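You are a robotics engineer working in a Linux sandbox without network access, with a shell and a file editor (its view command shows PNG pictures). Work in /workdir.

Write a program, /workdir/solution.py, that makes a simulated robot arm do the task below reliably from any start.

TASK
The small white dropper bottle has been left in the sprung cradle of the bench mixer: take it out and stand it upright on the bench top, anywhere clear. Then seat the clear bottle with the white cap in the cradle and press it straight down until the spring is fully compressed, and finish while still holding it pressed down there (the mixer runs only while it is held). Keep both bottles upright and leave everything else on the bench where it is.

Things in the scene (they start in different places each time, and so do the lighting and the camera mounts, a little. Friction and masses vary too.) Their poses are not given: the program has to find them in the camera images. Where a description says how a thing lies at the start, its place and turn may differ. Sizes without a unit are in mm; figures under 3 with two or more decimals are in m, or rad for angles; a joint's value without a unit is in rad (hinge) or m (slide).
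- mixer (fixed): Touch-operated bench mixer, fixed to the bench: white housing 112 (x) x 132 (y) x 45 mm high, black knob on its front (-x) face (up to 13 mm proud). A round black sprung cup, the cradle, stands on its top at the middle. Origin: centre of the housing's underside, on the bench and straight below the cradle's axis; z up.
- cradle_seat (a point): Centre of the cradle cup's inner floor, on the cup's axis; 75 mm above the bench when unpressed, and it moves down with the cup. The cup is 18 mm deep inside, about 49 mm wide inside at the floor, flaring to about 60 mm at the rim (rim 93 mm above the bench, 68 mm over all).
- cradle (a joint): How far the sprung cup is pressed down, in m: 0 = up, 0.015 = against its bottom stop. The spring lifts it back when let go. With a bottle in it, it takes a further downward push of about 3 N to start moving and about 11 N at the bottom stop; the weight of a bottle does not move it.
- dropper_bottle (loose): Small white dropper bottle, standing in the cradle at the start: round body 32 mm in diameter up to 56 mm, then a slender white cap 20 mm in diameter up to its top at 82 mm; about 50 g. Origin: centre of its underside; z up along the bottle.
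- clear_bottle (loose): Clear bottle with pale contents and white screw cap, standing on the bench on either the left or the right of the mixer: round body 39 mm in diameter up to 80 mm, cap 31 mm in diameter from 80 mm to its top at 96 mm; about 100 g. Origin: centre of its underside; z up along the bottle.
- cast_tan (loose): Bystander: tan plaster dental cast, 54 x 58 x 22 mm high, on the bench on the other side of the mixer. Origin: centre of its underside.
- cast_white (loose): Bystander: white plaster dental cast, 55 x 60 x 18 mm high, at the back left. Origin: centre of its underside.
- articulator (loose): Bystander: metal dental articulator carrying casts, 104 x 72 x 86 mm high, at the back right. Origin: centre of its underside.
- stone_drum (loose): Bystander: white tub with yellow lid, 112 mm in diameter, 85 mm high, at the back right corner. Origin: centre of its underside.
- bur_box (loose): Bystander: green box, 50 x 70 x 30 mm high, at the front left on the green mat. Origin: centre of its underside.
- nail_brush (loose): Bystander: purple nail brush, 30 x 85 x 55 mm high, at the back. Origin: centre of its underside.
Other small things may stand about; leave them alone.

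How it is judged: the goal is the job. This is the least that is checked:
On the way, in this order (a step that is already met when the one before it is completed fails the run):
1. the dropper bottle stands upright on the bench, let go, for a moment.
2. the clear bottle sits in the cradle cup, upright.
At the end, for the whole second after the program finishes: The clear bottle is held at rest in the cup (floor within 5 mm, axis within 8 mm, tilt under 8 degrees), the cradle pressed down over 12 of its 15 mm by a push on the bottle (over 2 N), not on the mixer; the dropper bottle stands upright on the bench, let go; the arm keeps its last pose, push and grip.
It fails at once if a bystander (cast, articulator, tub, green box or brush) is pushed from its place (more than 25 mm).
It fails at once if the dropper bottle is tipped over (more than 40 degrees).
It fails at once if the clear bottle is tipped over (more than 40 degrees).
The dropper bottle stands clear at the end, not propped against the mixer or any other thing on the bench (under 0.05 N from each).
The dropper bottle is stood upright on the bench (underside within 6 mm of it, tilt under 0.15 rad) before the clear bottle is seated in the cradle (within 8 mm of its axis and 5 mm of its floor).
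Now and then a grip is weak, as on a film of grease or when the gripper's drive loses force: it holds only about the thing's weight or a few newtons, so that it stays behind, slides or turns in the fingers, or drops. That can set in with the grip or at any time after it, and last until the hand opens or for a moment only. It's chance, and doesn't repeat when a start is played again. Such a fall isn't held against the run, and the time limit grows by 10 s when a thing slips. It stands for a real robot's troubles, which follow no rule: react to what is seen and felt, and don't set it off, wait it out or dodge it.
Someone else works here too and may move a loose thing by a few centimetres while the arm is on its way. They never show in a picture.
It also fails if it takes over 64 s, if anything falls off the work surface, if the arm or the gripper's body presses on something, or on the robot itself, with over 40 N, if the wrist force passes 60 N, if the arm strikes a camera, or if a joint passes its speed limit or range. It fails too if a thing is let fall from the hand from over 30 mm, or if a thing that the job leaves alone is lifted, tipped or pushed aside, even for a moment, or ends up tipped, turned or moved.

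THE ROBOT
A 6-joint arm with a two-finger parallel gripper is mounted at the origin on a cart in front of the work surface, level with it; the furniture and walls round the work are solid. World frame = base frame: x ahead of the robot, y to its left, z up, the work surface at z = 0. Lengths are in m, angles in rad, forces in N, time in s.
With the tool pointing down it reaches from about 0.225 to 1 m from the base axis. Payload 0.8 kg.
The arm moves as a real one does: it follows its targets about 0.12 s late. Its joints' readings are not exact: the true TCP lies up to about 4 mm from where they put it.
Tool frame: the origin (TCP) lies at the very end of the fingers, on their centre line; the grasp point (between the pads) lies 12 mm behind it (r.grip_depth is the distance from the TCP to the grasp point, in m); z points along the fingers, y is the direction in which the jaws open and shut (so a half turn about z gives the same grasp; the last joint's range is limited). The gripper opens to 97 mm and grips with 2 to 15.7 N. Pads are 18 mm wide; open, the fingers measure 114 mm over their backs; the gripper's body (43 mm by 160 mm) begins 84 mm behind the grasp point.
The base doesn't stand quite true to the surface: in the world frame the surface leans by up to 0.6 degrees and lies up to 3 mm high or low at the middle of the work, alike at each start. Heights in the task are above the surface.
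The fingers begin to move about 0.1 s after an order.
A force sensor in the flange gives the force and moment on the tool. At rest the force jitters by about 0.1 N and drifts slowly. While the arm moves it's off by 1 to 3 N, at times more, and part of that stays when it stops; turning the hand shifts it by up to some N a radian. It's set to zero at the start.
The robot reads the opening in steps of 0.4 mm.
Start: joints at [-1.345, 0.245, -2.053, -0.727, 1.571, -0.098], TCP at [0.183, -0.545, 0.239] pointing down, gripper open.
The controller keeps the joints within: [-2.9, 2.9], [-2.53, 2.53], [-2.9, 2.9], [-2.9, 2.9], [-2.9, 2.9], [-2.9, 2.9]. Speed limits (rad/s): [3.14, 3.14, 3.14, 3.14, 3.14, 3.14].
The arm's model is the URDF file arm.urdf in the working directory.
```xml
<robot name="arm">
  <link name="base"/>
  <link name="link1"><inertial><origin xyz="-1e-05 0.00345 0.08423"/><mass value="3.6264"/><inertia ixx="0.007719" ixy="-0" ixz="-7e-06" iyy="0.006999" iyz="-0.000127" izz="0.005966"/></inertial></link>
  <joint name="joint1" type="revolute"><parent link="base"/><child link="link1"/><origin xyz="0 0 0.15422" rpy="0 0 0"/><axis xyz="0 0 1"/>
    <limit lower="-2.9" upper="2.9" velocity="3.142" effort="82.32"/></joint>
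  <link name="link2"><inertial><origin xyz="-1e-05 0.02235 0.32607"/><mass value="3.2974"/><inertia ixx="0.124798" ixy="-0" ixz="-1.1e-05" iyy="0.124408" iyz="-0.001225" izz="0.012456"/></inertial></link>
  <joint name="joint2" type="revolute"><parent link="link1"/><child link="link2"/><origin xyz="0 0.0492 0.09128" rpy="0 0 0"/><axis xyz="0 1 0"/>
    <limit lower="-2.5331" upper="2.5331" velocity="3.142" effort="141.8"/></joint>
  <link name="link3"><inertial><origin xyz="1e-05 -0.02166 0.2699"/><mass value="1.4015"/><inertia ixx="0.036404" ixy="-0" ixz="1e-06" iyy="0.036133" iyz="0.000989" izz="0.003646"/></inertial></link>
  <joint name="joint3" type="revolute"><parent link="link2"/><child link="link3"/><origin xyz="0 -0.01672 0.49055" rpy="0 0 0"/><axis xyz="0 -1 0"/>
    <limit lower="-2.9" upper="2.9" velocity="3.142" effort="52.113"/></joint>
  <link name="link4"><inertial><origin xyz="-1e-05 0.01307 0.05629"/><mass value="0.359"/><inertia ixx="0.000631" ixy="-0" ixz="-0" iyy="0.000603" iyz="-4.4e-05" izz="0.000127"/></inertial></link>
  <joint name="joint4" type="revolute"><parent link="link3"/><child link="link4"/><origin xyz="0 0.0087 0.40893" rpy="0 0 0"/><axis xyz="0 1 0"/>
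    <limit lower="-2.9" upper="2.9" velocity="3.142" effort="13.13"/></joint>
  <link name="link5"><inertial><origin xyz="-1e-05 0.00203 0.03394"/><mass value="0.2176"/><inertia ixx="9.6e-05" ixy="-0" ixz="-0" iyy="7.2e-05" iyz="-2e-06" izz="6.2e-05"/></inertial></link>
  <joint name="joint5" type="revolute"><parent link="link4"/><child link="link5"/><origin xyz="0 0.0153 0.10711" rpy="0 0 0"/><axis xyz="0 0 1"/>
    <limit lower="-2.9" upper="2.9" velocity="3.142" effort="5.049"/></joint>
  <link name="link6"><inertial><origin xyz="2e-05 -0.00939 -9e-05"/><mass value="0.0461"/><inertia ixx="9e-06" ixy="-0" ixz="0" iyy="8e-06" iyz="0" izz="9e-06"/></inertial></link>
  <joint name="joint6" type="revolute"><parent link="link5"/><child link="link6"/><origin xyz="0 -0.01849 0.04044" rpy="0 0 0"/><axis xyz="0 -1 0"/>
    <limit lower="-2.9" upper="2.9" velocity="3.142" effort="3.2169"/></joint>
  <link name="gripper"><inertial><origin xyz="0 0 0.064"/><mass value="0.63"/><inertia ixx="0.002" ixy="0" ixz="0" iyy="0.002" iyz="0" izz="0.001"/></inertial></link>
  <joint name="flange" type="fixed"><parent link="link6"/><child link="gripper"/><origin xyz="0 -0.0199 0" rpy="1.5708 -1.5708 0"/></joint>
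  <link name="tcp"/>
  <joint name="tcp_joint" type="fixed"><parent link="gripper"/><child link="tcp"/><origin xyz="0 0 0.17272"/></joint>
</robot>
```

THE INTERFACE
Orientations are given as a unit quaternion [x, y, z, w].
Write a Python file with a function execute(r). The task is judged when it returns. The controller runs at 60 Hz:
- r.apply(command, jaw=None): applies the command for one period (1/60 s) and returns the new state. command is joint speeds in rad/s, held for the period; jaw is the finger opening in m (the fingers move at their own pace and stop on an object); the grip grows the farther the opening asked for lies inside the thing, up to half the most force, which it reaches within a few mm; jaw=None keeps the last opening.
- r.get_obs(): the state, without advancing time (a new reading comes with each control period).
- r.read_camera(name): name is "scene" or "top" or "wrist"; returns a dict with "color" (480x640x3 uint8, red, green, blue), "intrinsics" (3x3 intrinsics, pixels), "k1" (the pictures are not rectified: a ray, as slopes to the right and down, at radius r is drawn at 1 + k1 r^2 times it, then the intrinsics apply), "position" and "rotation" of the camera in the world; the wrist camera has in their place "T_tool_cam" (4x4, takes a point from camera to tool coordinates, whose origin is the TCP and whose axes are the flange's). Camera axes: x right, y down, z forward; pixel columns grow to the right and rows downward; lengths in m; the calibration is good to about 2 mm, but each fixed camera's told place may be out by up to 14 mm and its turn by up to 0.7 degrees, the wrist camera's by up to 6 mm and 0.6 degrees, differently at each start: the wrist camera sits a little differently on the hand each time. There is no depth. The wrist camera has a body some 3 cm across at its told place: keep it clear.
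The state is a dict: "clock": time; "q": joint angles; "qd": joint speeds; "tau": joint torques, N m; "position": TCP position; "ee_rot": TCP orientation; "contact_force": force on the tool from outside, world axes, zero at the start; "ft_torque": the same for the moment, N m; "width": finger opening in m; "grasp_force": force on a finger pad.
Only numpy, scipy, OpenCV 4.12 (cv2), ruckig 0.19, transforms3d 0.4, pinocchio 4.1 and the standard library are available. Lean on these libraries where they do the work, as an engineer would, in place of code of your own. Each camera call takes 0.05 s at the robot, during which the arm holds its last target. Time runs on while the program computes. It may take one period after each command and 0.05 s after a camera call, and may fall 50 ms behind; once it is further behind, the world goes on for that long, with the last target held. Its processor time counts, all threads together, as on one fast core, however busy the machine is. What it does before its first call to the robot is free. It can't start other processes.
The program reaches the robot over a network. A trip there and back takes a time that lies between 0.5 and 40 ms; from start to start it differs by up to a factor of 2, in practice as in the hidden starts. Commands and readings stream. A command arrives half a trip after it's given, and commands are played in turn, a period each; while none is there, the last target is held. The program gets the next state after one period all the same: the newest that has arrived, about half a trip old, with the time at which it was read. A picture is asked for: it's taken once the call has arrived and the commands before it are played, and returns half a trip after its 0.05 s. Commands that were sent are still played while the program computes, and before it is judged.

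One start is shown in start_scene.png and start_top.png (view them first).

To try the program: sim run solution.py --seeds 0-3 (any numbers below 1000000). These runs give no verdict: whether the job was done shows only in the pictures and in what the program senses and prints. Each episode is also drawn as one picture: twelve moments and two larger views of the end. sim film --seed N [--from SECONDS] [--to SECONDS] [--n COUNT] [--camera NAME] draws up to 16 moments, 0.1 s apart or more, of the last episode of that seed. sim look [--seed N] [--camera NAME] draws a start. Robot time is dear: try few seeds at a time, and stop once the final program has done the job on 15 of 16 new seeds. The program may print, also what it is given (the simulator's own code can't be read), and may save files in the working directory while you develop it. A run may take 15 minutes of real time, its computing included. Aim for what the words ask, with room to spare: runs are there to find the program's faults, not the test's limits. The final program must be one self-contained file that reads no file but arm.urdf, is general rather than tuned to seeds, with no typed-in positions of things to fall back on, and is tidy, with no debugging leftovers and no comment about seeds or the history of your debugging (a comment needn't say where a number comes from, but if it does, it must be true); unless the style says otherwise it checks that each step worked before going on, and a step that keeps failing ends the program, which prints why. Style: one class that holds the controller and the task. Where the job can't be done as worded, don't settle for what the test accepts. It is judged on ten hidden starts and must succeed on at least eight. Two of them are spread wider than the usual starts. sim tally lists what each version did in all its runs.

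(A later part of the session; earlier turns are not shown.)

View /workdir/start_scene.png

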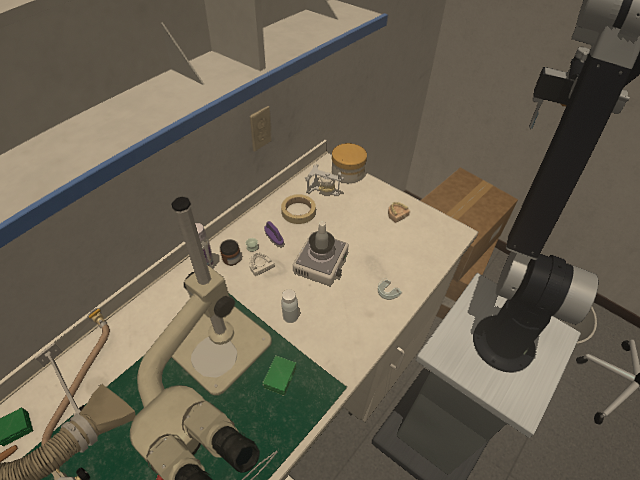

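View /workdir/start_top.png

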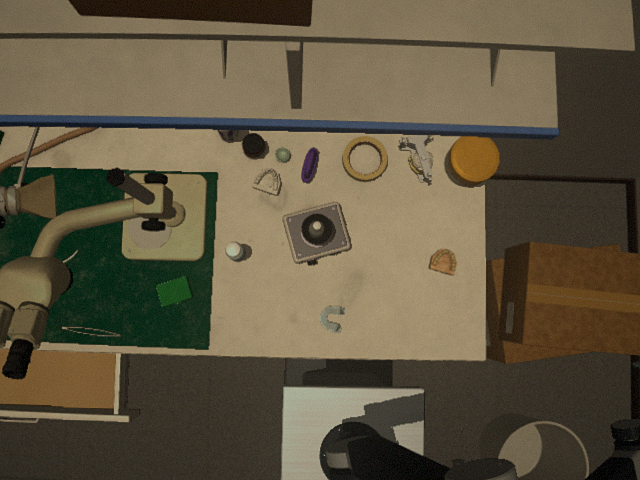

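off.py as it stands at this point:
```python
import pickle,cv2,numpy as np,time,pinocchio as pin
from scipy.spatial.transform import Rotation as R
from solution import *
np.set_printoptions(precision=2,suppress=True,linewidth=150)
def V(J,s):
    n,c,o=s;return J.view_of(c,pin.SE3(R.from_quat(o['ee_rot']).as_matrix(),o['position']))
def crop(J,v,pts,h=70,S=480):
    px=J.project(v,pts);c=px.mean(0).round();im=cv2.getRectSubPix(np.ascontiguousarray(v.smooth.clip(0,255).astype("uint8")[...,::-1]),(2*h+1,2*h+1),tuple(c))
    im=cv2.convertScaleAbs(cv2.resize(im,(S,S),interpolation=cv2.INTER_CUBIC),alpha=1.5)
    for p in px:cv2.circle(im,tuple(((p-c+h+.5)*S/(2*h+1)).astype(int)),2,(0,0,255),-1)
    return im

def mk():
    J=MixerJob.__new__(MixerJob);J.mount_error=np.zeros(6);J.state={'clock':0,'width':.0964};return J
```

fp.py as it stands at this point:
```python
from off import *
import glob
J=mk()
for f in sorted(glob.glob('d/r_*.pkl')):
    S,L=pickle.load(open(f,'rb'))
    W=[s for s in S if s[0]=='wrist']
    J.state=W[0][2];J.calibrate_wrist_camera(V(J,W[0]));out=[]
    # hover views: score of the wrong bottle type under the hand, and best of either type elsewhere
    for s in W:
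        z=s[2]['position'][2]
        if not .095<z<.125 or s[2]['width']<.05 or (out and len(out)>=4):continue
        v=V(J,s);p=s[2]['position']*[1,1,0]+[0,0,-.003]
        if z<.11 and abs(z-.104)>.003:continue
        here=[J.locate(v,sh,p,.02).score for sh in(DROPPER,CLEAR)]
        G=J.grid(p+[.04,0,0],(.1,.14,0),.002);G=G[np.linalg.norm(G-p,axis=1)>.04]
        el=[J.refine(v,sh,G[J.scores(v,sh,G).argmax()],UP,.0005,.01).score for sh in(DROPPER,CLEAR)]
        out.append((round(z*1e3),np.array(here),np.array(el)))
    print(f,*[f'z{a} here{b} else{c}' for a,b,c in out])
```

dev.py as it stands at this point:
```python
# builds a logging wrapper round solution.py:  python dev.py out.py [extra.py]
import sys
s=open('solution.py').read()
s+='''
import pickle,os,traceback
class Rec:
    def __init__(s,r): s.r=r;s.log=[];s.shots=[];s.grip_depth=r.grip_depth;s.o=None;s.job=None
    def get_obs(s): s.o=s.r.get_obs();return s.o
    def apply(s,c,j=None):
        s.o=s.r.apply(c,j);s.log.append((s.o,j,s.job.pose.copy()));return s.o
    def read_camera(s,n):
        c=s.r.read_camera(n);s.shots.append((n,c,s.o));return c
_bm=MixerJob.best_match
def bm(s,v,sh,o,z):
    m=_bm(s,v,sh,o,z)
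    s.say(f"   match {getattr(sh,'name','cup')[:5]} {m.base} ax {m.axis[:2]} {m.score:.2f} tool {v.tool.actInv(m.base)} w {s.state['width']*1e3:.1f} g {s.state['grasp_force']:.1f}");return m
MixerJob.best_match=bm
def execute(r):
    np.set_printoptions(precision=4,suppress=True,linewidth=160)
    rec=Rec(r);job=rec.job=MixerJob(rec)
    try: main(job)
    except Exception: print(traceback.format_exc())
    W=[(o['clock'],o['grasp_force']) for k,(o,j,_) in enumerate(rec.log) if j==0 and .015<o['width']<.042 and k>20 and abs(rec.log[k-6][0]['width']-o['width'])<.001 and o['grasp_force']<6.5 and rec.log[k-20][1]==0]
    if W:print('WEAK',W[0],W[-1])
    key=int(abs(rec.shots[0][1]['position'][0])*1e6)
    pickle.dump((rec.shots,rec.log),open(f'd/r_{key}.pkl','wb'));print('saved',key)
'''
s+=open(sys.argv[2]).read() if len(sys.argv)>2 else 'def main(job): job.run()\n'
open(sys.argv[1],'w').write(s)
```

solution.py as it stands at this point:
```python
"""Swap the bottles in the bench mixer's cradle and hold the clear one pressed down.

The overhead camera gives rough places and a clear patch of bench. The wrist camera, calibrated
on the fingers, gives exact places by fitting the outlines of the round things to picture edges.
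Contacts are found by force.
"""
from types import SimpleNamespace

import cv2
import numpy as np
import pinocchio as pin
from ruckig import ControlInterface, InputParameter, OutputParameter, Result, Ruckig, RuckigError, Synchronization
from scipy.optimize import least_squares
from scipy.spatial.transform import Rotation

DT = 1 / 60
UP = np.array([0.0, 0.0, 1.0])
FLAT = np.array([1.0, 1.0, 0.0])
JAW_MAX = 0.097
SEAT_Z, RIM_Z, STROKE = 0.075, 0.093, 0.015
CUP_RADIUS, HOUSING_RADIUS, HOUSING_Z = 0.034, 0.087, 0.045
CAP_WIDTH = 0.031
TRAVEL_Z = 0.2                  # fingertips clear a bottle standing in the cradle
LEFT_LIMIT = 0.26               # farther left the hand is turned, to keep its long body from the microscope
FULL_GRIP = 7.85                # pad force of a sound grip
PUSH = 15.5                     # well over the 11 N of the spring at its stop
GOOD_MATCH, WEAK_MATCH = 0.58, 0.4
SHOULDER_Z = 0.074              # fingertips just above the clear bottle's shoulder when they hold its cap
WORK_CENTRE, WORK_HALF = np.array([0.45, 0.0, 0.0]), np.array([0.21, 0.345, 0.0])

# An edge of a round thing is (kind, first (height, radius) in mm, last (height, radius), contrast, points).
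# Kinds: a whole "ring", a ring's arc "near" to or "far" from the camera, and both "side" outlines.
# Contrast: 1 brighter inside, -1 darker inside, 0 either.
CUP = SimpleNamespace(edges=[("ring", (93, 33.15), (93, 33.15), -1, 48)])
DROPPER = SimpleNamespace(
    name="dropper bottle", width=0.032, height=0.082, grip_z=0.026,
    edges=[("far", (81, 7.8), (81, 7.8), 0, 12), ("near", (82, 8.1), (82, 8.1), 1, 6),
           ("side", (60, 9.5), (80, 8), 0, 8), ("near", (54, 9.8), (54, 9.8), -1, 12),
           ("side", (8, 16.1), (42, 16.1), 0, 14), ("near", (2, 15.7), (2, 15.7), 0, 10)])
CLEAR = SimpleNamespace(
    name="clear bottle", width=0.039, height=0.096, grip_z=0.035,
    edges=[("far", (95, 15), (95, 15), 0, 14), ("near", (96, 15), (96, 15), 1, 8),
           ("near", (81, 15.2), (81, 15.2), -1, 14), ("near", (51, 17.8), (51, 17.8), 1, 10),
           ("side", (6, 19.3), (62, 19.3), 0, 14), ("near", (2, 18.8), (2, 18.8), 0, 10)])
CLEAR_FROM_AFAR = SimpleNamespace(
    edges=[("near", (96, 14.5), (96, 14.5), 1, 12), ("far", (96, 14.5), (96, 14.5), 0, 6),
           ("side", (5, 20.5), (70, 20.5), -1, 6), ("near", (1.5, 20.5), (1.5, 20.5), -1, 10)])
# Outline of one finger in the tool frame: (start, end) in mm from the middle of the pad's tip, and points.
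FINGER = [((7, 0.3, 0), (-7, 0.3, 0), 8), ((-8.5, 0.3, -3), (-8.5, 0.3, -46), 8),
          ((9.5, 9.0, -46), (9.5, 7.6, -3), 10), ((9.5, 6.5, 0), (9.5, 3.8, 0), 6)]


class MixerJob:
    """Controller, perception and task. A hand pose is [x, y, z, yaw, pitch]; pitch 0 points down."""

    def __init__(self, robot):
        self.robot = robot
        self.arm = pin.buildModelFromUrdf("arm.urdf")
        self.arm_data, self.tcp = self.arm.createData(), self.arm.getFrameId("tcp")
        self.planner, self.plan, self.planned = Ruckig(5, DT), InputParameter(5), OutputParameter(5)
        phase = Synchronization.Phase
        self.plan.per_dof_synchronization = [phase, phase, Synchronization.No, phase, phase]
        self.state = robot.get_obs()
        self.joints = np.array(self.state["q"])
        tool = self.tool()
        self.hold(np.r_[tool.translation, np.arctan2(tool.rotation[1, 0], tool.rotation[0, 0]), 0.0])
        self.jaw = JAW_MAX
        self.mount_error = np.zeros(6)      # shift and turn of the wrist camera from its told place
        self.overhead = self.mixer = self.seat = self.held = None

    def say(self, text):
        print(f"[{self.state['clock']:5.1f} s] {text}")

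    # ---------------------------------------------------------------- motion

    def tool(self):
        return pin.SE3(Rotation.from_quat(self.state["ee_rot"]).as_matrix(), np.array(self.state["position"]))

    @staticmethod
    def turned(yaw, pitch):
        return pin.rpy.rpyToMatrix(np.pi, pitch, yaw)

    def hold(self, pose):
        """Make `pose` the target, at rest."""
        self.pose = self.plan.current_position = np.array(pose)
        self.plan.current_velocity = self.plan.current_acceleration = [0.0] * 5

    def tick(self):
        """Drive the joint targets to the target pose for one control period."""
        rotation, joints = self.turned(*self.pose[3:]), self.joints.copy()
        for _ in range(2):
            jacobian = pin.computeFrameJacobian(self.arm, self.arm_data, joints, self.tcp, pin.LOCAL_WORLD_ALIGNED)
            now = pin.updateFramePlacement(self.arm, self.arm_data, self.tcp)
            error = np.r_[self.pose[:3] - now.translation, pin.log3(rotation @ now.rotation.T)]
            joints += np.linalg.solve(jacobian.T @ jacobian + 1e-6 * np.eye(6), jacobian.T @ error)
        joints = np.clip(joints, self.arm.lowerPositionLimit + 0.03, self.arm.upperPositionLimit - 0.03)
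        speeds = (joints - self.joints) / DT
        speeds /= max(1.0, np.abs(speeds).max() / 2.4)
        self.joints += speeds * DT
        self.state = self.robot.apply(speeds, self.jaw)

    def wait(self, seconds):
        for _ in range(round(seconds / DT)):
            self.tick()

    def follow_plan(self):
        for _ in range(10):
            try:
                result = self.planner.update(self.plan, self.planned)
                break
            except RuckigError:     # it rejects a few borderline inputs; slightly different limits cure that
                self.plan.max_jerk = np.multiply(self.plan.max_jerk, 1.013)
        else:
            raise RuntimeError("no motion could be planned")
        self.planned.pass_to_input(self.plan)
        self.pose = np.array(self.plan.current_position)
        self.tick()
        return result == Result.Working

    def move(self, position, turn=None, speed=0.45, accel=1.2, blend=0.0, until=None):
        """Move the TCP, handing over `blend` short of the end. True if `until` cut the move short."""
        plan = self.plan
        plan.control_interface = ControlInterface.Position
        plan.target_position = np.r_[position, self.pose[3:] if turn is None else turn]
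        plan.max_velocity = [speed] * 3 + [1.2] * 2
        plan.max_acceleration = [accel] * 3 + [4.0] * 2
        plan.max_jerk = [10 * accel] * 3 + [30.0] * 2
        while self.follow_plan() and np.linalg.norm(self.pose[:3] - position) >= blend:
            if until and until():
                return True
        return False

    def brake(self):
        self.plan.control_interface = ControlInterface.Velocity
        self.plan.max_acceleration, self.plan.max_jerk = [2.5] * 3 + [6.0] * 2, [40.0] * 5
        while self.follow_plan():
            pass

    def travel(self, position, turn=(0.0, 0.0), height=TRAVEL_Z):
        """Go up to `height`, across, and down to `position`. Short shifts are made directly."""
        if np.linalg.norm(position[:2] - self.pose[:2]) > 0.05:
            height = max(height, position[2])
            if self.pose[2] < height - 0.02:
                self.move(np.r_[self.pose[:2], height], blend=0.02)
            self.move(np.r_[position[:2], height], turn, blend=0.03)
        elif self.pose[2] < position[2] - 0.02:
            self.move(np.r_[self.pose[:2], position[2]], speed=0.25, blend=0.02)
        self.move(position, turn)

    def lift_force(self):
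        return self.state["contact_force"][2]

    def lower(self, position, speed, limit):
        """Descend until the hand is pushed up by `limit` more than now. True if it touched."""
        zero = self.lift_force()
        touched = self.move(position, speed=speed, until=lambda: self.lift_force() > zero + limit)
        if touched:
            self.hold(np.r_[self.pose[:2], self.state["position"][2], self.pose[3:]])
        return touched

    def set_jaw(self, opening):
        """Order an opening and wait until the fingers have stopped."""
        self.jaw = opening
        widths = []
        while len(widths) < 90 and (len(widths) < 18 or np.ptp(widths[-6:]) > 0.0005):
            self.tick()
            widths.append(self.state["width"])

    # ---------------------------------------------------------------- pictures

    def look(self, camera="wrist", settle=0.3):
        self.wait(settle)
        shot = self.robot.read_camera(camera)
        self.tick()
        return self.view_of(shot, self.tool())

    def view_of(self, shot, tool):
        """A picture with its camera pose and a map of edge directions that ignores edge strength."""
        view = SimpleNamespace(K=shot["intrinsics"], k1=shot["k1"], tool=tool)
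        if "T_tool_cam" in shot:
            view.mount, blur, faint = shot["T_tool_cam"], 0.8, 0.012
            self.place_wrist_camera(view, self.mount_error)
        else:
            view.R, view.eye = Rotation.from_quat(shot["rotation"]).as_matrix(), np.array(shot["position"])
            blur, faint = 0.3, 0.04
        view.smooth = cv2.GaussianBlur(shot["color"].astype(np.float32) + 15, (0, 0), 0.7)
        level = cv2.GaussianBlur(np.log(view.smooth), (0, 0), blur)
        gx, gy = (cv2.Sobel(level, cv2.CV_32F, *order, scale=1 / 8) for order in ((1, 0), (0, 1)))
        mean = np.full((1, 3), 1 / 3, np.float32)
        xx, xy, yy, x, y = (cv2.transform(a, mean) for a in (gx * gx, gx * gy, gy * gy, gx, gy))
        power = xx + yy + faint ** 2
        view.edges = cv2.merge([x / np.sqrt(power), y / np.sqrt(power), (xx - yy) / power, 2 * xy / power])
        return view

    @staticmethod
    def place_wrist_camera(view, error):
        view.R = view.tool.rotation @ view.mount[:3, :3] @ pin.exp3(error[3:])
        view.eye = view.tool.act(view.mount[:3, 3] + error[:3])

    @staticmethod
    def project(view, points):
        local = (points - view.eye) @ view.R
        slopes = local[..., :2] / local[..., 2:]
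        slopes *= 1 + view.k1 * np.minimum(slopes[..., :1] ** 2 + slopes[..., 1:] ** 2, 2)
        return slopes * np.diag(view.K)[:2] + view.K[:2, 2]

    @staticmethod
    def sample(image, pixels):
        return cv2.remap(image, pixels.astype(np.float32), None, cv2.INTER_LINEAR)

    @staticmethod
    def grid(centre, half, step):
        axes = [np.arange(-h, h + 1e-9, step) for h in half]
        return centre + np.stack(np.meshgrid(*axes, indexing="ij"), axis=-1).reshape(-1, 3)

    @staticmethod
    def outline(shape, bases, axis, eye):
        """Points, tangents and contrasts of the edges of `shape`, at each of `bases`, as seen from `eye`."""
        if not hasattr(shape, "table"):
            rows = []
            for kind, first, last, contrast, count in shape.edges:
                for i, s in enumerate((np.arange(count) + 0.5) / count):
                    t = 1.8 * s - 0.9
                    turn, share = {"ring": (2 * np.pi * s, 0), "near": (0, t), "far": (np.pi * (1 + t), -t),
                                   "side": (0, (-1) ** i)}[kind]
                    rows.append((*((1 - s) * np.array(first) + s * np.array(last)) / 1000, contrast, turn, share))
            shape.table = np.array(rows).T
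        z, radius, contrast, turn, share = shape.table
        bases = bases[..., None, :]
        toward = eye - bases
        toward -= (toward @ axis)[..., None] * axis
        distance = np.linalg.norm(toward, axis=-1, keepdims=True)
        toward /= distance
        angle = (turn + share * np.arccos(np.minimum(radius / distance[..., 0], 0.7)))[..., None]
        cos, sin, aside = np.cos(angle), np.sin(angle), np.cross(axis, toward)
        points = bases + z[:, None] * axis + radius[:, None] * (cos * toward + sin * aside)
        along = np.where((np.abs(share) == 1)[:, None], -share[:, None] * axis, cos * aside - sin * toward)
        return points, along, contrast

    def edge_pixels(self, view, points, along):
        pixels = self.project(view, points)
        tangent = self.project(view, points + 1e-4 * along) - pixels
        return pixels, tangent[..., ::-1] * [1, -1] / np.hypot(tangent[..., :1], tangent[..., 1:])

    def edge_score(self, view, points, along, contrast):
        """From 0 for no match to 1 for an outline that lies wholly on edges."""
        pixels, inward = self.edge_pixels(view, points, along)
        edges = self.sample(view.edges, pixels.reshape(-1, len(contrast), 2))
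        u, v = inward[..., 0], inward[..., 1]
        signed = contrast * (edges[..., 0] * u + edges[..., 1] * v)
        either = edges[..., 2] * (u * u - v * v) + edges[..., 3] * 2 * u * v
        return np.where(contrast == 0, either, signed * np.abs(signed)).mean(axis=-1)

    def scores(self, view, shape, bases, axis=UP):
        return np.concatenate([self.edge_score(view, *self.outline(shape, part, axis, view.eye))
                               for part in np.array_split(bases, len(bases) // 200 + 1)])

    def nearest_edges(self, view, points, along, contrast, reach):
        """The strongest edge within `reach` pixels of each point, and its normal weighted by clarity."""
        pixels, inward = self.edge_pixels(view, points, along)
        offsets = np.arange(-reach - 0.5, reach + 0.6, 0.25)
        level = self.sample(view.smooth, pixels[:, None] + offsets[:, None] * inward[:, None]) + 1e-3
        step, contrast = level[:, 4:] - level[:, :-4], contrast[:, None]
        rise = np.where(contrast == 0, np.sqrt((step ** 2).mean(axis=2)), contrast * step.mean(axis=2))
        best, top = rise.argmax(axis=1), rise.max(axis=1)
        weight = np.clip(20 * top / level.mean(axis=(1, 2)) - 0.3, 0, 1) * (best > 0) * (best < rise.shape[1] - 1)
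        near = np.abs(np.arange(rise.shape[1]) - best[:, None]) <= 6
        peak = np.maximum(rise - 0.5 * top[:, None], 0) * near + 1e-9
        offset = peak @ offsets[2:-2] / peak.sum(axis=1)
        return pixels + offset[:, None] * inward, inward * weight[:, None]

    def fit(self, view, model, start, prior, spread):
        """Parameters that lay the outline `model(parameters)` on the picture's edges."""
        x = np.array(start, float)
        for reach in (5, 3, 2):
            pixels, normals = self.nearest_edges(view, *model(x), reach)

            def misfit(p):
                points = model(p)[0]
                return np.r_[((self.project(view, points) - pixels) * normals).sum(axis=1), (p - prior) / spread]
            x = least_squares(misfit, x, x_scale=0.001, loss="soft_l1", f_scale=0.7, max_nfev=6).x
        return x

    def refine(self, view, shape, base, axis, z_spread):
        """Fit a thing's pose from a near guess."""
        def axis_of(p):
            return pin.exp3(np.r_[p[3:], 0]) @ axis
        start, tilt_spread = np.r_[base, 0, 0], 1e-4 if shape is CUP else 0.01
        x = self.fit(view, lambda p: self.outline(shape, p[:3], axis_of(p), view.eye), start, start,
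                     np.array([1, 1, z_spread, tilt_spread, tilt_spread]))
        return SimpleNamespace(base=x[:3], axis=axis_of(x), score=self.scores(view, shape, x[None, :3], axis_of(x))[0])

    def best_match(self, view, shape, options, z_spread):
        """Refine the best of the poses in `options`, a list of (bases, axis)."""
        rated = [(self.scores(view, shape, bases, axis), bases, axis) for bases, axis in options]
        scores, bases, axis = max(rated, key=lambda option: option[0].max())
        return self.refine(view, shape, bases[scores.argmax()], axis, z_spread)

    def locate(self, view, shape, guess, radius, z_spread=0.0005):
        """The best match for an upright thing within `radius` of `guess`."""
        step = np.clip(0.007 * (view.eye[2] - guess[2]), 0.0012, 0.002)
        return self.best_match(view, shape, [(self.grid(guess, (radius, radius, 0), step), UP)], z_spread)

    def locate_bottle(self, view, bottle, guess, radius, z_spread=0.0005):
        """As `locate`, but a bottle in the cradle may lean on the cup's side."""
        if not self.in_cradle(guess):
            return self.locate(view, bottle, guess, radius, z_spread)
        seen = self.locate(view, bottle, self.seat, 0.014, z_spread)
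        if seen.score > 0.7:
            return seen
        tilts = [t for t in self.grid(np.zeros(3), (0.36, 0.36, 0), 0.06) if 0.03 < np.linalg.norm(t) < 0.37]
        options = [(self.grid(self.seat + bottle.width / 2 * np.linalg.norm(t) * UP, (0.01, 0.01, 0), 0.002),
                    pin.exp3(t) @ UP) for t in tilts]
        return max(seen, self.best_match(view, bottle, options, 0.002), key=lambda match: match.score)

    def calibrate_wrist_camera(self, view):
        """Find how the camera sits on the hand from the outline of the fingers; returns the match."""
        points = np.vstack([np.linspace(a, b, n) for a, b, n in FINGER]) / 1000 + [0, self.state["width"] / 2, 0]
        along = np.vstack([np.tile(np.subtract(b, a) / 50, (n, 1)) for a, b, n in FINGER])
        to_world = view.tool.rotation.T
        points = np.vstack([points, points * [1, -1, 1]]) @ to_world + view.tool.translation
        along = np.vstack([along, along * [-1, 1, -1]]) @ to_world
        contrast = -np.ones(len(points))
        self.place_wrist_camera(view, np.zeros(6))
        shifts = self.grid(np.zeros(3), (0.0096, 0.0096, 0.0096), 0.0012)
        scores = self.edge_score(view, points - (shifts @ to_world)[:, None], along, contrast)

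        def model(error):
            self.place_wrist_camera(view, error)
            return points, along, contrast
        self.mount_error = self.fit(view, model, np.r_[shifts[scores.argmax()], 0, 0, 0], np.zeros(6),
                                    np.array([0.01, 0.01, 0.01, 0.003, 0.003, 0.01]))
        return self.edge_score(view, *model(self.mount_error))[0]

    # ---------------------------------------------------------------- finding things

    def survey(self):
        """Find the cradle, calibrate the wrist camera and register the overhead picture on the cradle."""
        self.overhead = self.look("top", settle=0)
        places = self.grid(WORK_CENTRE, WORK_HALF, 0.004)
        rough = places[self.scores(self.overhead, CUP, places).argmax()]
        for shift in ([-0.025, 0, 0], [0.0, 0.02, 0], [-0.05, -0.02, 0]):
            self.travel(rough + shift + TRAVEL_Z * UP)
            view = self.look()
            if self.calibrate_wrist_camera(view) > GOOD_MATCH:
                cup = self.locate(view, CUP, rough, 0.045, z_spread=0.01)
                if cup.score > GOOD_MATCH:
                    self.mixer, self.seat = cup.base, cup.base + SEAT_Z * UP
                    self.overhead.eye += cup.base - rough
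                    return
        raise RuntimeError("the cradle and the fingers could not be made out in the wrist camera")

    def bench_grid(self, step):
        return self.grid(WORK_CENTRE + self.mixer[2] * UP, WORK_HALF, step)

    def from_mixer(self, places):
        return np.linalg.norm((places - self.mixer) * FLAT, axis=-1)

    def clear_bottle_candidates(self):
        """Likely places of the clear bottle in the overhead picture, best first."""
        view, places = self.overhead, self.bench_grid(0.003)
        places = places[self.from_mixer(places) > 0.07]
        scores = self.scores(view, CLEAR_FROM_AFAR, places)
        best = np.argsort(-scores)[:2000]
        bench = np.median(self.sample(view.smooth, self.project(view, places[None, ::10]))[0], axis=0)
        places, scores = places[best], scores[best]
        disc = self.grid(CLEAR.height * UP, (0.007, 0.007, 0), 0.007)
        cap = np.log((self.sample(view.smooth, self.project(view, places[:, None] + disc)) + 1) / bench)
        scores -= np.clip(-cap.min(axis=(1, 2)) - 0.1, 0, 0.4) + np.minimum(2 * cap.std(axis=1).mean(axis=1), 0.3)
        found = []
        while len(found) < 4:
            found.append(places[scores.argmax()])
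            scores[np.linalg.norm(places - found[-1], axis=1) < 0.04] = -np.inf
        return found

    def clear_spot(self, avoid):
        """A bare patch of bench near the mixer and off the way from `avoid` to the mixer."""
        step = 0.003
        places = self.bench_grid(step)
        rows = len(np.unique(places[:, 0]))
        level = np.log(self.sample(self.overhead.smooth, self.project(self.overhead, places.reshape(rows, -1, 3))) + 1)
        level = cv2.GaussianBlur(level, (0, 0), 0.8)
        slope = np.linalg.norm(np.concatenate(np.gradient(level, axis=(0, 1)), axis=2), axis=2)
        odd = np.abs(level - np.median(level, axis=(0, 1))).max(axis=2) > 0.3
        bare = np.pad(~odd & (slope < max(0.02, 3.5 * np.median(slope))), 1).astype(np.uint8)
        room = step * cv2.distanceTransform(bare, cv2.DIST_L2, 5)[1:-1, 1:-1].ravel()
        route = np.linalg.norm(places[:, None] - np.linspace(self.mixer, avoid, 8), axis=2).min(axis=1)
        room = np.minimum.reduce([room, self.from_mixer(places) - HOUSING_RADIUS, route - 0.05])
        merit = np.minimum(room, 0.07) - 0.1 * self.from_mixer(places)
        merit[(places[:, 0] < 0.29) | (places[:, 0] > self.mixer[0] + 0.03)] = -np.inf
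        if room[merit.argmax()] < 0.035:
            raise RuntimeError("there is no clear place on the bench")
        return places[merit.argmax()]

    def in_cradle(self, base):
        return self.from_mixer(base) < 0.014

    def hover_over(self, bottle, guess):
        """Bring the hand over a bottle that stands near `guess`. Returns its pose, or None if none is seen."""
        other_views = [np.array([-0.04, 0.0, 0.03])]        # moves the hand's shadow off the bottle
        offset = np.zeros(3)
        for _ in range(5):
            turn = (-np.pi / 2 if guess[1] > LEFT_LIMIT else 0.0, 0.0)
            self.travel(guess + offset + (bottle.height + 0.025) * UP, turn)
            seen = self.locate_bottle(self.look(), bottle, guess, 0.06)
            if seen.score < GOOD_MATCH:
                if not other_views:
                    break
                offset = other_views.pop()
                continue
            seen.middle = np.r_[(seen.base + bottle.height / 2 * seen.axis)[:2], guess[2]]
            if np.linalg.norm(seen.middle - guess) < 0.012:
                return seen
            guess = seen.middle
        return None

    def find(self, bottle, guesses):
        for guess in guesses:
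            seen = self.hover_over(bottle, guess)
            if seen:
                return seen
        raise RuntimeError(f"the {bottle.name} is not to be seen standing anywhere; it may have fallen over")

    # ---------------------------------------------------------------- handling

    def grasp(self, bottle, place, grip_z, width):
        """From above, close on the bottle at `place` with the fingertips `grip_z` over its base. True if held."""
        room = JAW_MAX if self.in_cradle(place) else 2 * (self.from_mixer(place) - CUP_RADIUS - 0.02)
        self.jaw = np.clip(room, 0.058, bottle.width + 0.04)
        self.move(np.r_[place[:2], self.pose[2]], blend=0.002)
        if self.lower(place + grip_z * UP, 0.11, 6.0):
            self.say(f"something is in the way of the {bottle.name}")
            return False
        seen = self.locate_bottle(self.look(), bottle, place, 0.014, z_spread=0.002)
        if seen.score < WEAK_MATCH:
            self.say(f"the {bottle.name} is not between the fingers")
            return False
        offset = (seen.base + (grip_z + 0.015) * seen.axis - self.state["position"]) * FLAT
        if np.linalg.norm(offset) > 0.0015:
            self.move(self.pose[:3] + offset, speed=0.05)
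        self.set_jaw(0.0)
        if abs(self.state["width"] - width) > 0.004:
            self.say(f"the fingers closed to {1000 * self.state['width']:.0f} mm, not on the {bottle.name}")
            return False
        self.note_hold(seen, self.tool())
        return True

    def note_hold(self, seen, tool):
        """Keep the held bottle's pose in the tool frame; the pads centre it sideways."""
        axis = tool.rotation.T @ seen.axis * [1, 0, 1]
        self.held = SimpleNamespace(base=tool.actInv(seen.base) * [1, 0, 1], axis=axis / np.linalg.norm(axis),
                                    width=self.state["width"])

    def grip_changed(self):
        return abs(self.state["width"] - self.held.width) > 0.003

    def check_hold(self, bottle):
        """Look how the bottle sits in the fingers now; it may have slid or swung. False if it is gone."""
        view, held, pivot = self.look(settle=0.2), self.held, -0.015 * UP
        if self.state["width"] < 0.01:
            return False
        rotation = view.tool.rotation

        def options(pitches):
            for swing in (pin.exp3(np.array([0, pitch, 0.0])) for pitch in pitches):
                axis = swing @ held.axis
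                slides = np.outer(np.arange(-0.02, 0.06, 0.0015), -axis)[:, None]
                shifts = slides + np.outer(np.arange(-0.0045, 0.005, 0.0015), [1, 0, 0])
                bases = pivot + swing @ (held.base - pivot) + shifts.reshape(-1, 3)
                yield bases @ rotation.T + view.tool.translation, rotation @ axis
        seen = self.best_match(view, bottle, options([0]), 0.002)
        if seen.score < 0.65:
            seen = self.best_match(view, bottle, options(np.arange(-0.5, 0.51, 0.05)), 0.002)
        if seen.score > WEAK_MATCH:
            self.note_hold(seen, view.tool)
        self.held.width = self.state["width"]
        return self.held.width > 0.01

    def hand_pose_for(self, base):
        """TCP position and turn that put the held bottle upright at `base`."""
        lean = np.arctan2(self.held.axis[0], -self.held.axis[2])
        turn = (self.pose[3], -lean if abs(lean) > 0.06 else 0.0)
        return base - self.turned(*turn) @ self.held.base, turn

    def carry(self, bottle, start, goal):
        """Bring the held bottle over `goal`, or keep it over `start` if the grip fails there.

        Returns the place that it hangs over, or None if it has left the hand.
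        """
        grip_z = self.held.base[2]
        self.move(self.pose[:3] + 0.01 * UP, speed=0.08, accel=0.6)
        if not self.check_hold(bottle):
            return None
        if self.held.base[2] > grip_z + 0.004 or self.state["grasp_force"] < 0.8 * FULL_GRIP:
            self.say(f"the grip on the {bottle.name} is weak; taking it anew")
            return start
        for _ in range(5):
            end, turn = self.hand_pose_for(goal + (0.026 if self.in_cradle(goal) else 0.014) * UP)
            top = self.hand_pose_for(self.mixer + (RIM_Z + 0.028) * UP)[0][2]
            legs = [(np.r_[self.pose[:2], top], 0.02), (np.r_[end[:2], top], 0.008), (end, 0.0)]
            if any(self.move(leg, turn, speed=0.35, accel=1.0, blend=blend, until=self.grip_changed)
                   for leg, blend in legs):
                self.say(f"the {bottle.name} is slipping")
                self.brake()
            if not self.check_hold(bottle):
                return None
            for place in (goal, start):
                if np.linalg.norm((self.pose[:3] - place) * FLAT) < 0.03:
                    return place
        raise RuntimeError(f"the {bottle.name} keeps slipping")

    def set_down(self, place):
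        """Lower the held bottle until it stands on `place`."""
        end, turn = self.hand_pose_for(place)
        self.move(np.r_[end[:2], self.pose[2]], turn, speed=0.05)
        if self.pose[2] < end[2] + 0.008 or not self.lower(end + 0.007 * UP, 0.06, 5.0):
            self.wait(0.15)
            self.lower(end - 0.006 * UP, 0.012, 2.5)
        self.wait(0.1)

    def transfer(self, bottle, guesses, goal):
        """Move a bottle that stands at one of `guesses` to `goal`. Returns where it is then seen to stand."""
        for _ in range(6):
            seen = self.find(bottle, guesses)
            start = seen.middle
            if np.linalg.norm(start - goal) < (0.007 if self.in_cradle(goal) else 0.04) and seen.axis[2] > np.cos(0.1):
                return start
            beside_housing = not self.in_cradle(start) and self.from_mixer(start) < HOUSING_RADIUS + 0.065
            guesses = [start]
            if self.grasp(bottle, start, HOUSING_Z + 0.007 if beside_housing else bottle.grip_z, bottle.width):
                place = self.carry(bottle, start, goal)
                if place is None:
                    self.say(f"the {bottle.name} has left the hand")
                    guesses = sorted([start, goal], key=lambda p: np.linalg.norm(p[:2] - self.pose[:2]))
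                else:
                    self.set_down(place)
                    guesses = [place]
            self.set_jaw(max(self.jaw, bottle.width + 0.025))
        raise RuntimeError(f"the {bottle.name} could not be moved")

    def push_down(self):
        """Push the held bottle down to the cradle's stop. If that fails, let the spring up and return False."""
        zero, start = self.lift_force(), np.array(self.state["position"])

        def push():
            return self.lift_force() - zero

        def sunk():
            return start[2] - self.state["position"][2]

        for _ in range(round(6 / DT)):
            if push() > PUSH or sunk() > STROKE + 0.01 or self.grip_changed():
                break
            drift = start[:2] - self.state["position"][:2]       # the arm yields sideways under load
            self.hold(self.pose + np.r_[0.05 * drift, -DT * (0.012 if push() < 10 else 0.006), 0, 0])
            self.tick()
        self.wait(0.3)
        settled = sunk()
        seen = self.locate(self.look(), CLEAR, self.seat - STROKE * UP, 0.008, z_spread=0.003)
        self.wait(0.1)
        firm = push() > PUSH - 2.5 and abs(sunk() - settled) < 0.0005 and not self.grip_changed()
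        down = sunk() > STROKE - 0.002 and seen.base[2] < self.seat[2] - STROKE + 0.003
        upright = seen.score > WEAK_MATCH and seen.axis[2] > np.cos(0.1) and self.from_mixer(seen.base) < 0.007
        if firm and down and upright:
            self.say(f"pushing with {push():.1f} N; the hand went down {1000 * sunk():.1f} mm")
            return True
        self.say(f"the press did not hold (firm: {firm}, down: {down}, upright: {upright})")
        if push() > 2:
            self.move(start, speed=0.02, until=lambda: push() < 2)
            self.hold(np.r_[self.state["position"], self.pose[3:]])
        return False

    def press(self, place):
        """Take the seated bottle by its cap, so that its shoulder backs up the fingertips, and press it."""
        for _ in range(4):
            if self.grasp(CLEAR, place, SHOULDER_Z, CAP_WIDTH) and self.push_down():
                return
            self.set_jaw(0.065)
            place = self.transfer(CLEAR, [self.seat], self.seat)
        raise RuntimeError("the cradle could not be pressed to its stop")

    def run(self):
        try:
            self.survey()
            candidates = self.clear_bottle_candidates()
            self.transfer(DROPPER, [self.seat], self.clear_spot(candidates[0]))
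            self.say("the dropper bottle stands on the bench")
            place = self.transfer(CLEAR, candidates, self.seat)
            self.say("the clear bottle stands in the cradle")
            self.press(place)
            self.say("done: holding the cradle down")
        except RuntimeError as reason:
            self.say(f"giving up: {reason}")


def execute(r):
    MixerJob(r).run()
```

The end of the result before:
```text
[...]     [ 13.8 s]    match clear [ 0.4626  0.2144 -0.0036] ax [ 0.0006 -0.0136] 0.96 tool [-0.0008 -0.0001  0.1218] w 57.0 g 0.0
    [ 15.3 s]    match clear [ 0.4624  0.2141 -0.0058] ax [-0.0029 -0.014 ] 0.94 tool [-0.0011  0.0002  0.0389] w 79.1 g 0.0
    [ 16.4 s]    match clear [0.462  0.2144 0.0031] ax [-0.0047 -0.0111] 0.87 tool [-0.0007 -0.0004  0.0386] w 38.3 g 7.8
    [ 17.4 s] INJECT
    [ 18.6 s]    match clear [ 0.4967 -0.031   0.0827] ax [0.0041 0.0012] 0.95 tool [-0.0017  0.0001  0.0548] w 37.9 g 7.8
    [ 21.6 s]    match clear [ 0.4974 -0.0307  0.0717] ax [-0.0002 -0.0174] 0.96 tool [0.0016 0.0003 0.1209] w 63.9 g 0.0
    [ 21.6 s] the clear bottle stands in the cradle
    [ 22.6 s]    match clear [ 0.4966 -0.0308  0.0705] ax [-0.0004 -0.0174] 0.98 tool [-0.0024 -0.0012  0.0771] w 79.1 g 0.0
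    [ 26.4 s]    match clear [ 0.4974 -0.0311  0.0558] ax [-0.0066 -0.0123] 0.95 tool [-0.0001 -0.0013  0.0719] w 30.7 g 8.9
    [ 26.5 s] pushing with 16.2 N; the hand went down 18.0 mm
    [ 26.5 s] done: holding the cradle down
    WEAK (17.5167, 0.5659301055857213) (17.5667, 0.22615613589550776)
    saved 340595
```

```bash
cd /workdir; cat > v1.py <<'E'
from off import *
J=mk();S,L=pickle.load(open('d/r_352688.pkl','rb'));J.state=S[1][2];print(J.calibrate_wrist_camera(V(J,S[1])));ims=[]
for i,g in((2,[.465,-.035,.072]),(3,[.465,-.035,.072]),(8,[.3745,.126,.013]),(9,[.3728,.1264,-.003])):
    v=V(J,S[i]);m=J.locate(v,DROPPER,np.array(g),.01);P=J.outline(DROPPER,m.base,m.axis,v.eye);k=0;o=[]
    for e in DROPPER.edges:
        o.append(J.edge_score(v,*[a[k:k+e[-1]] for a in P])[0]);k+=e[-1]
    print(m.score,np.array(o));v.smooth-=15;ims.append(crop(J,v,P[0],int(np.ptp(J.project(v,P[0]),axis=0).max()*.8)))
cv2.imwrite('m.png',np.hstack(ims))
E
python v1.py
```

View /workdir/m.png

```text
0.8636176716202408
0.6155301621351233 [ 0.57  0.97  0.67 -0.3   0.99  0.99]
0.6253494257799086 [ 0.59  0.5   0.79 -0.11  0.99  0.99]
0.840313842751429 [0.91 0.5  0.93 0.99 0.77 0.82]
0.7031110885055343 [0.58 0.7  0.84 0.86 0.57 0.74]
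```

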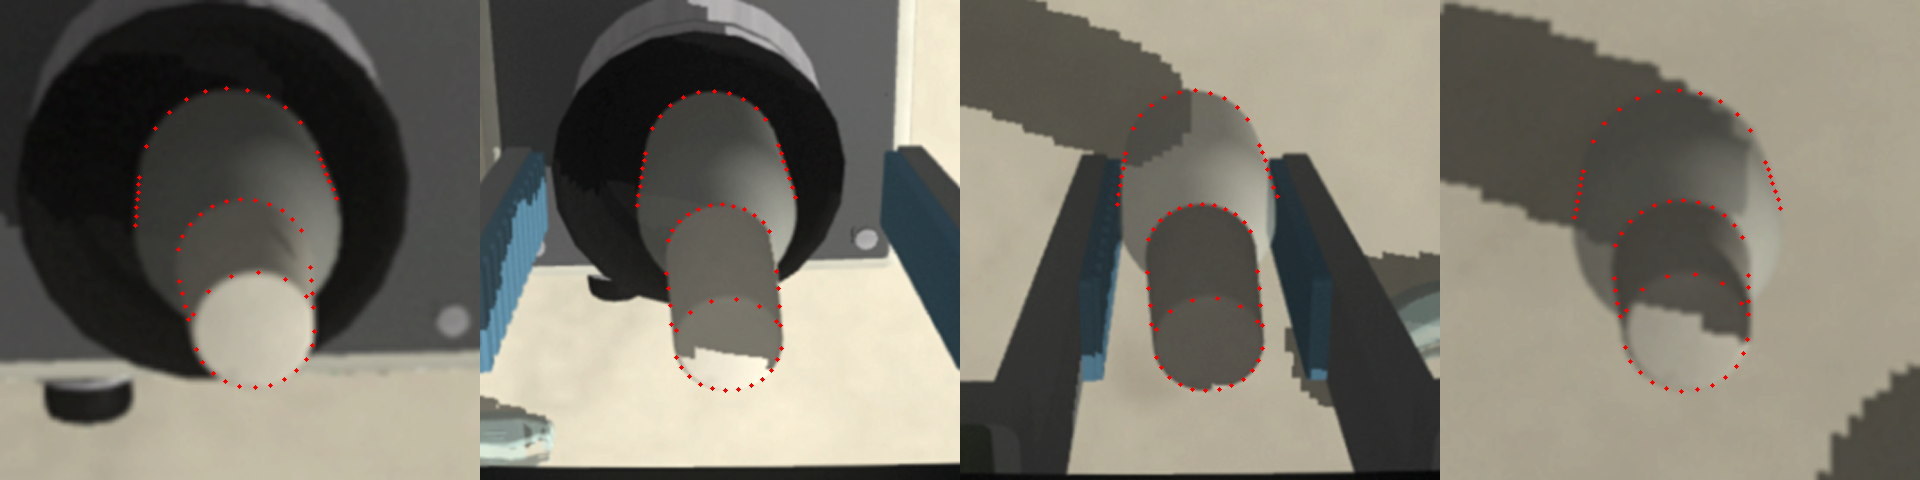

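```bash
cd /workdir; sed -i 's/("near", (54, 9.8), (54, 9.8), -1, 12)/("near", (54, 9.8), (54, 9.8), 0, 12)/' solution.py
python - <<'E'
s=open('/workdir/solution.py').read()
a='''        return max(seen, self.best_match(view, bottle, options, 0.002), key=lambda match: match.score)
'''
assert a in s
s=s.replace(a,'''        leaning = self.best_match(view, bottle, options, 0.002)
        return leaning if leaning.score > seen.score + 0.08 else seen
''')
open('/workdir/solution.py','w').write(s)
E
python v1.py; python fp.py
```

```bash
cd /workdir; python dev.py t.py x3.py; for c in 1 2 5 6; do echo $c > d/case; sim run t.py --seeds $((30+c)) | grep -v -E "1 run"; done
```

```text
0.8636176716202408
0.7827460401869407 [0.56 0.97 0.68 0.57 0.99 0.99]
0.811276527245577 [0.6  0.44 0.84 0.83 0.99 0.99]
0.8394936421318424 [0.91 0.5  0.93 0.98 0.77 0.82]
0.693557741689973 [0.58 0.7  0.84 0.81 0.57 0.74]
Traceback (most recent call last):
  File "/workdir/fp.py", line 16, in <module>
    el=[J.refine(v,sh,G[J.scores(v,sh,G).argmax()],UP,.0005,.01).score for sh in(DROPPER,CLEAR)]
        ~~~~~~~~^^^^^^^^^^^^^^^^^^^^^^^^^^^^^^^^^^^^^^^^^^^^^^^^
TypeError: MixerJob.refine() takes 6 positional arguments but 7 were given
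```

```text
seed 31: ran (32.11 s, 0.62 s of it while the program computed)
  peaks (forces smoothed over 0.04 s; joint_speed as a share of its limit): {'wrist_N': 15.59, 'joint_speed': 0.57}; upsets: ['clear_bottle was moved 18 mm at 3.7 s']
  printed:
    case ('clear', 'lift', 9)
    [  2.1 s]    match cup [ 0.4691 -0.0483 -0.0026] ax [ 0. -0.] 0.97 tool [0.0094 0.0024 0.2035] w 96.4 g 0.0
    [  3.2 s]    match dropp [ 0.4708 -0.0522  0.0724] ax [ 0.0053 -0.0044] 0.94 tool [0.0009 0.0047 0.107 ] w 96.4 g 0.0
    [  4.6 s]    match dropp [ 0.4706 -0.0521  0.0724] ax [ 0.0095 -0.0036] 0.91 tool [-0.002  -0.0004  0.0271] w 71.8 g 0.0
    [  5.9 s]    match dropp [ 0.4686 -0.0517  0.0818] ax [ 0.0124 -0.0037] 0.82 tool [ 0.0008 -0.0002  0.0259] w 31.8 g 7.8
    [  7.9 s]    match dropp [ 0.3155 -0.0516  0.0142] ax [-0.0021 -0.0027] 0.77 tool [ 0.0012 -0.0004  0.0254] w 31.8 g 7.8
    [ 10.6 s]    match dropp [ 0.3123 -0.0521 -0.0026] ax [0.0014 0.0019] 0.85 tool [0.0006 0.0007 0.1074] w 57.0 g 0.0
    [ 10.6 s] the dropper bottle stands on the bench
    [ 12.8 s]    match clear [ 0.5464 -0.1988 -0.0031] ax [0.0202 0.0236] 0.95 tool [-0.0018 -0.0179  0.1239] w 57.0 g 0.0
    [ 13.6 s]    match clear [ 0.5473 -0.1986 -0.0029] ax [0.0166 0.0256] 0.91 tool [-0.0001  0.0006  0.1206] w 57.0 g 0.0
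    [ 15.1 s]    match clear [ 0.5473 -0.1986 -0.0032] ax [0.0176 0.0258] 0.83 tool [-0.0012  0.001   0.0358] w 79.1 g 0.0
    [ 15.7 s] INJECT
    [ 16.2 s]    match clear [ 0.5457 -0.1979 -0.0044] ax [0.0158 0.0105] 0.90 tool [-0.0027  0.0004  0.0468] w 38.3 g 7.9
    [ 16.2 s] the grip on the clear bottle is weak; taking it anew
    [ 18.6 s]    match clear [ 0.5494 -0.1988 -0.0028] ax [0.0114 0.026 ] 0.89 tool [0.0014 0.0027 0.1201] w 63.9 g 0.0
    [ 20.0 s]    match clear [ 0.5492 -0.1987 -0.0056] ax [0.0156 0.0247] 0.93 tool [-0.0012  0.0008  0.0382] w 79.1 g 0.0
    [ 21.1 s]    match clear [ 0.5493 -0.1988  0.0043] ax [0.0124 0.0217] 0.90 tool [-0.001   0.0009  0.0383] w 38.3 g 7.8
    [ 23.1 s]    match clear [ 0.4699 -0.05    0.0997] ax [0.014  0.0239] 0.95 tool [-0.0012  0.001   0.0381] w 38.3 g 7.8
    [ 26.3 s]    match clear [ 0.4702 -0.0495  0.0717] ax [0.0198 0.0274] 0.94 tool [0.0016 0.0017 0.1214] w 63.9 g 0.0
    [ 26.3 s] the clear bottle stands in the cradle
    [ 27.4 s]    match clear [ 0.4695 -0.0494  0.0704] ax [0.0164 0.028 ] 0.98 tool [-0.0034  0.0006  0.0777] w 79.1 g 0.0
    [ 30.7 s]    match clear [ 0.4701 -0.0492  0.0557] ax [0.0219 0.0266] 0.96 tool [-0.0022  0.0019  0.0749] w 30.7 g 7.9
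    [ 30.8 s] pushing with 15.7 N; the hand went down 15.7 mm
    [ 30.8 s] done: holding the cradle down
    WEAK (15.9667, 0.06872494413983077) (16.0, 0.11749758501537144)
    saved 320699
seed 31 drawn, picture: /workdir/pics/film_26_31.png
seed 32: ran (26.13 s, 0.61 s of it while the program computed)
  peaks (forces smoothed over 0.04 s; joint_speed as a share of its limit): {'wrist_N': 15.62, 'joint_speed': 0.43}
  printed:
    case ('dropper', 'end', 9)
    [  2.2 s]    match cup [ 0.4833 -0.0452 -0.0037] ax [ 0. -0.] 0.99 tool [0.0236 0.0193 0.2048] w 96.4 g 0.0
    [  3.3 s]    match dropp [ 0.4854 -0.0423  0.0713] ax [-0.0001  0.0044] 0.94 tool [ 0.0018 -0.0024  0.107 ] w 96.4 g 0.0
    [  4.7 s]    match dropp [ 0.4854 -0.0423  0.0725] ax [0.0078 0.005 ] 0.89 tool [-0.0015 -0.0003  0.0257] w 71.8 g 0.0
    [  5.9 s]    match dropp [ 0.4828 -0.0416  0.0808] ax [0.0128 0.0034] 0.91 tool [-0.0005 -0.      0.0253] w 31.8 g 7.8
    [  7.6 s] INJECT
    [  7.9 s]    match dropp [ 0.3453 -0.1152  0.0038] ax [ 0.0103 -0.0145] 0.86 tool [-0.0002  0.0003  0.0343] w 33.2 g 0.0
    [  9.8 s]    match dropp [ 0.3453 -0.1138 -0.0032] ax [-0.0042 -0.001 ] 0.85 tool [0.0038 0.0001 0.1068] w 57.0 g 0.0
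    [  9.8 s] the dropper bottle stands on the bench
    [ 12.4 s]    match clear [ 0.5072  0.2462 -0.004 ] ax [ 0.0265 -0.0197] 0.92 tool [-0.0052 -0.0002  0.1236] w 57.0 g 0.0
    [ 13.8 s]    match clear [ 0.5076  0.2455 -0.007 ] ax [ 0.0187 -0.0212] 0.95 tool [-0.0012  0.0001  0.0384] w 79.1 g 0.0
    [ 15.0 s]    match clear [0.5074 0.2468 0.0028] ax [ 0.0194 -0.0192] 0.87 tool [-0.0013 -0.001   0.0387] w 37.9 g 7.8
    [ 17.3 s]    match clear [ 0.4839 -0.0441  0.0983] ax [ 0.0187 -0.0162] 0.96 tool [-0.0013 -0.0009  0.0386] w 37.9 g 7.8
    [ 20.5 s]    match clear [ 0.4846 -0.0441  0.0713] ax [ 0.0159 -0.0231] 0.94 tool [ 0.0018 -0.0008  0.1206] w 63.9 g 0.0
    [ 20.5 s] the clear bottle stands in the cradle
    [ 21.5 s]    match clear [ 0.4836 -0.0441  0.07  ] ax [ 0.023  -0.0242] 0.94 tool [-0.0036 -0.0016  0.0771] w 79.1 g 0.0
    [ 24.7 s]    match clear [ 0.4838 -0.0443  0.056 ] ax [ 0.0277 -0.0161] 0.93 tool [-0.004  -0.0016  0.0733] w 30.7 g 7.8
    [ 24.8 s] pushing with 13.9 N; the hand went down 16.6 mm
    [ 24.8 s] done: holding the cradle down
    WEAK (7.875, 0.018969420234498102) (7.875, 0.018969420234498102)
    saved 340456
seed 32 drawn, picture: /workdir/pics/film_27_32.png
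seed 35: ran (27.42 s, 0.57 s of it while the program computed)
  peaks (forces smoothed over 0.04 s; joint_speed as a share of its limit): {'wrist_N': 16.0, 'joint_speed': 0.41}; upsets: ['clear_bottle was moved 22 mm at 4.0 s']
  printed:
    case ('dropper', 'mid', 3)
    [  2.3 s]    match cup [ 0.4223 -0.0021 -0.0026] ax [0. 0.] 0.99 tool [ 0.0268 -0.0037  0.2035] w 96.4 g 0.0
    [  3.4 s]    match dropp [ 0.4243 -0.004   0.0725] ax [0.0021 0.0063] 0.94 tool [0.0015 0.0019 0.1071] w 96.4 g 0.0
    [  4.7 s]    match dropp [ 0.4242 -0.0047  0.073 ] ax [0.0084 0.0069] 0.89 tool [-0.0021  0.0016  0.0265] w 71.8 g 0.0
    [  6.0 s]    match dropp [ 0.4227 -0.0049  0.0826] ax [0.0093 0.001 ] 0.90 tool [ 0.001  -0.0001  0.0255] w 31.8 g 7.9
    [  6.7 s] INJECT
    [  8.0 s]    match dropp [ 0.3565 -0.1454  0.0131] ax [-0.0017  0.0085] 0.79 tool [ 0.0009 -0.0001  0.0263] w 31.8 g 7.9
    [ 10.7 s]    match dropp [ 0.3549 -0.1444 -0.0023] ax [-0.0026  0.0054] 0.84 tool [0.0016 0.0002 0.1066] w 57.0 g 0.0
    [ 10.7 s] the dropper bottle stands on the bench
    [ 12.8 s]    match clear [ 0.5529 -0.2694 -0.003 ] ax [0.0055 0.0185] 0.91 tool [-0.0012  0.0224  0.1241] w 57.0 g 0.0
    [ 13.7 s]    match clear [ 0.5533 -0.2701 -0.0033] ax [0.0039 0.0175] 0.84 tool [-0.0003  0.0014  0.122 ] w 57.0 g 0.0
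    [ 15.1 s]    match clear [ 0.5531 -0.2704 -0.0049] ax [-0.0021  0.019 ] 0.83 tool [-0.0008  0.0008  0.0375] w 79.1 g 0.0
    [ 16.3 s]    match clear [ 0.5528 -0.2703  0.0043] ax [-0.0028  0.0164] 0.86 tool [-0.001   0.0008  0.0383] w 38.3 g 7.8
    [ 18.5 s]    match clear [ 0.4236 -0.0034  0.1002] ax [-0.0051  0.0154] 0.94 tool [-0.001   0.0007  0.038 ] w 38.3 g 7.8
    [ 21.8 s]    match clear [ 0.4235 -0.0025  0.0719] ax [0.0043 0.0177] 0.90 tool [0.0016 0.0006 0.1213] w 63.9 g 0.0
    [ 21.8 s] the clear bottle stands in the cradle
    [ 22.8 s]    match clear [ 0.4225 -0.0025  0.0702] ax [0.0027 0.0169] 0.90 tool [-0.0031  0.0006  0.0779] w 79.1 g 0.0
    [ 26.0 s]    match clear [ 0.4239 -0.0025  0.0558] ax [0.0026 0.0177] 0.93 tool [-0.0001  0.0014  0.0749] w 30.7 g 7.8
    [ 26.1 s] pushing with 16.3 N; the hand went down 15.2 mm
    [ 26.1 s] done: holding the cradle down
    WEAK (6.7833, 2.457518174087454) (6.8333, 5.878628336358815)
    saved 340786
seed 35 drawn, picture: /workdir/pics/film_28_35.png
seed 36: ran (26.37 s, 0.6 s of it while the program computed)
  peaks (forces smoothed over 0.04 s; joint_speed as a share of its limit): {'wrist_N': 16.4, 'joint_speed': 0.44}
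  printed:
    case ('yaw', None, 0)
    [  2.2 s]    match cup [ 0.5096 -0.0345 -0.0037] ax [0. 0.] 0.99 tool [ 0.0299 -0.0075  0.2048] w 96.4 g 0.0
    [  3.3 s]    match dropp [ 0.5114 -0.0349  0.0714] ax [-0.0107  0.001 ] 0.92 tool [0.0014 0.0004 0.107 ] w 96.4 g 0.0
    [  4.6 s]    match dropp [ 0.5109 -0.0351  0.0724] ax [-0.0044  0.0015] 0.94 tool [-0.0014  0.0002  0.0258] w 71.8 g 0.0
    [  5.8 s]    match dropp [ 0.5083 -0.0342  0.0806] ax [-0.0003  0.0032] 0.90 tool [-0.0006 -0.0001  0.0255] w 31.8 g 7.9
    [  7.8 s]    match dropp [ 0.3571 -0.0576  0.0121] ax [-0.0226  0.0075] 0.89 tool [-0.0003  0.      0.0262] w 31.8 g 7.8
    [ 10.4 s]    match dropp [ 0.3551 -0.0571 -0.0034] ax [-0.0152  0.0006] 0.88 tool [0.0017 0.0004 0.1066] w 57.0 g 0.0
    [ 10.4 s] the dropper bottle stands on the bench
    [ 12.5 s]    match clear [ 0.4048 -0.1998 -0.0035] ax [-0.0025 -0.0231] 0.86 tool [-0.0017 -0.004   0.1232] w 57.0 g 0.0
    [ 13.9 s]    match clear [ 0.405  -0.2005 -0.0032] ax [-0.0064 -0.0209] 0.90 tool [-0.0002 -0.0008  0.0348] w 79.1 g 0.0
    [ 15.1 s]    match clear [ 0.4057 -0.1999  0.0067] ax [-0.0153 -0.0202] 0.81 tool [ 0.0004 -0.0011  0.0349] w 38.3 g 7.8
    [ 17.1 s]    match clear [ 0.5115 -0.0344  0.099 ] ax [-0.0118 -0.0179] 0.89 tool [-0.0001 -0.001   0.0348] w 38.3 g 7.8
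    [ 20.3 s]    match clear [ 0.5112 -0.0333  0.0713] ax [-0.0003 -0.0203] 0.91 tool [ 0.0021 -0.001   0.1205] w 63.9 g 0.0
    [ 20.3 s] the clear bottle stands in the cradle
    [ 21.3 s]    match clear [ 0.5102 -0.0333  0.0702] ax [-0.0026 -0.0202] 0.91 tool [-0.0026 -0.0016  0.0769] w 79.1 g 0.0
    [ 25.0 s]    match clear [ 0.5109 -0.0336  0.0559] ax [-0.0035 -0.0092] 0.92 tool [-0.0003 -0.0012  0.0722] w 30.7 g 8.0
    [ 25.1 s] pushing with 15.0 N; the hand went down 17.0 mm
    [ 25.1 s] done: holding the cradle down
    saved 317697
seed 36 drawn, picture: /workdir/pics/film_29_36.png
```

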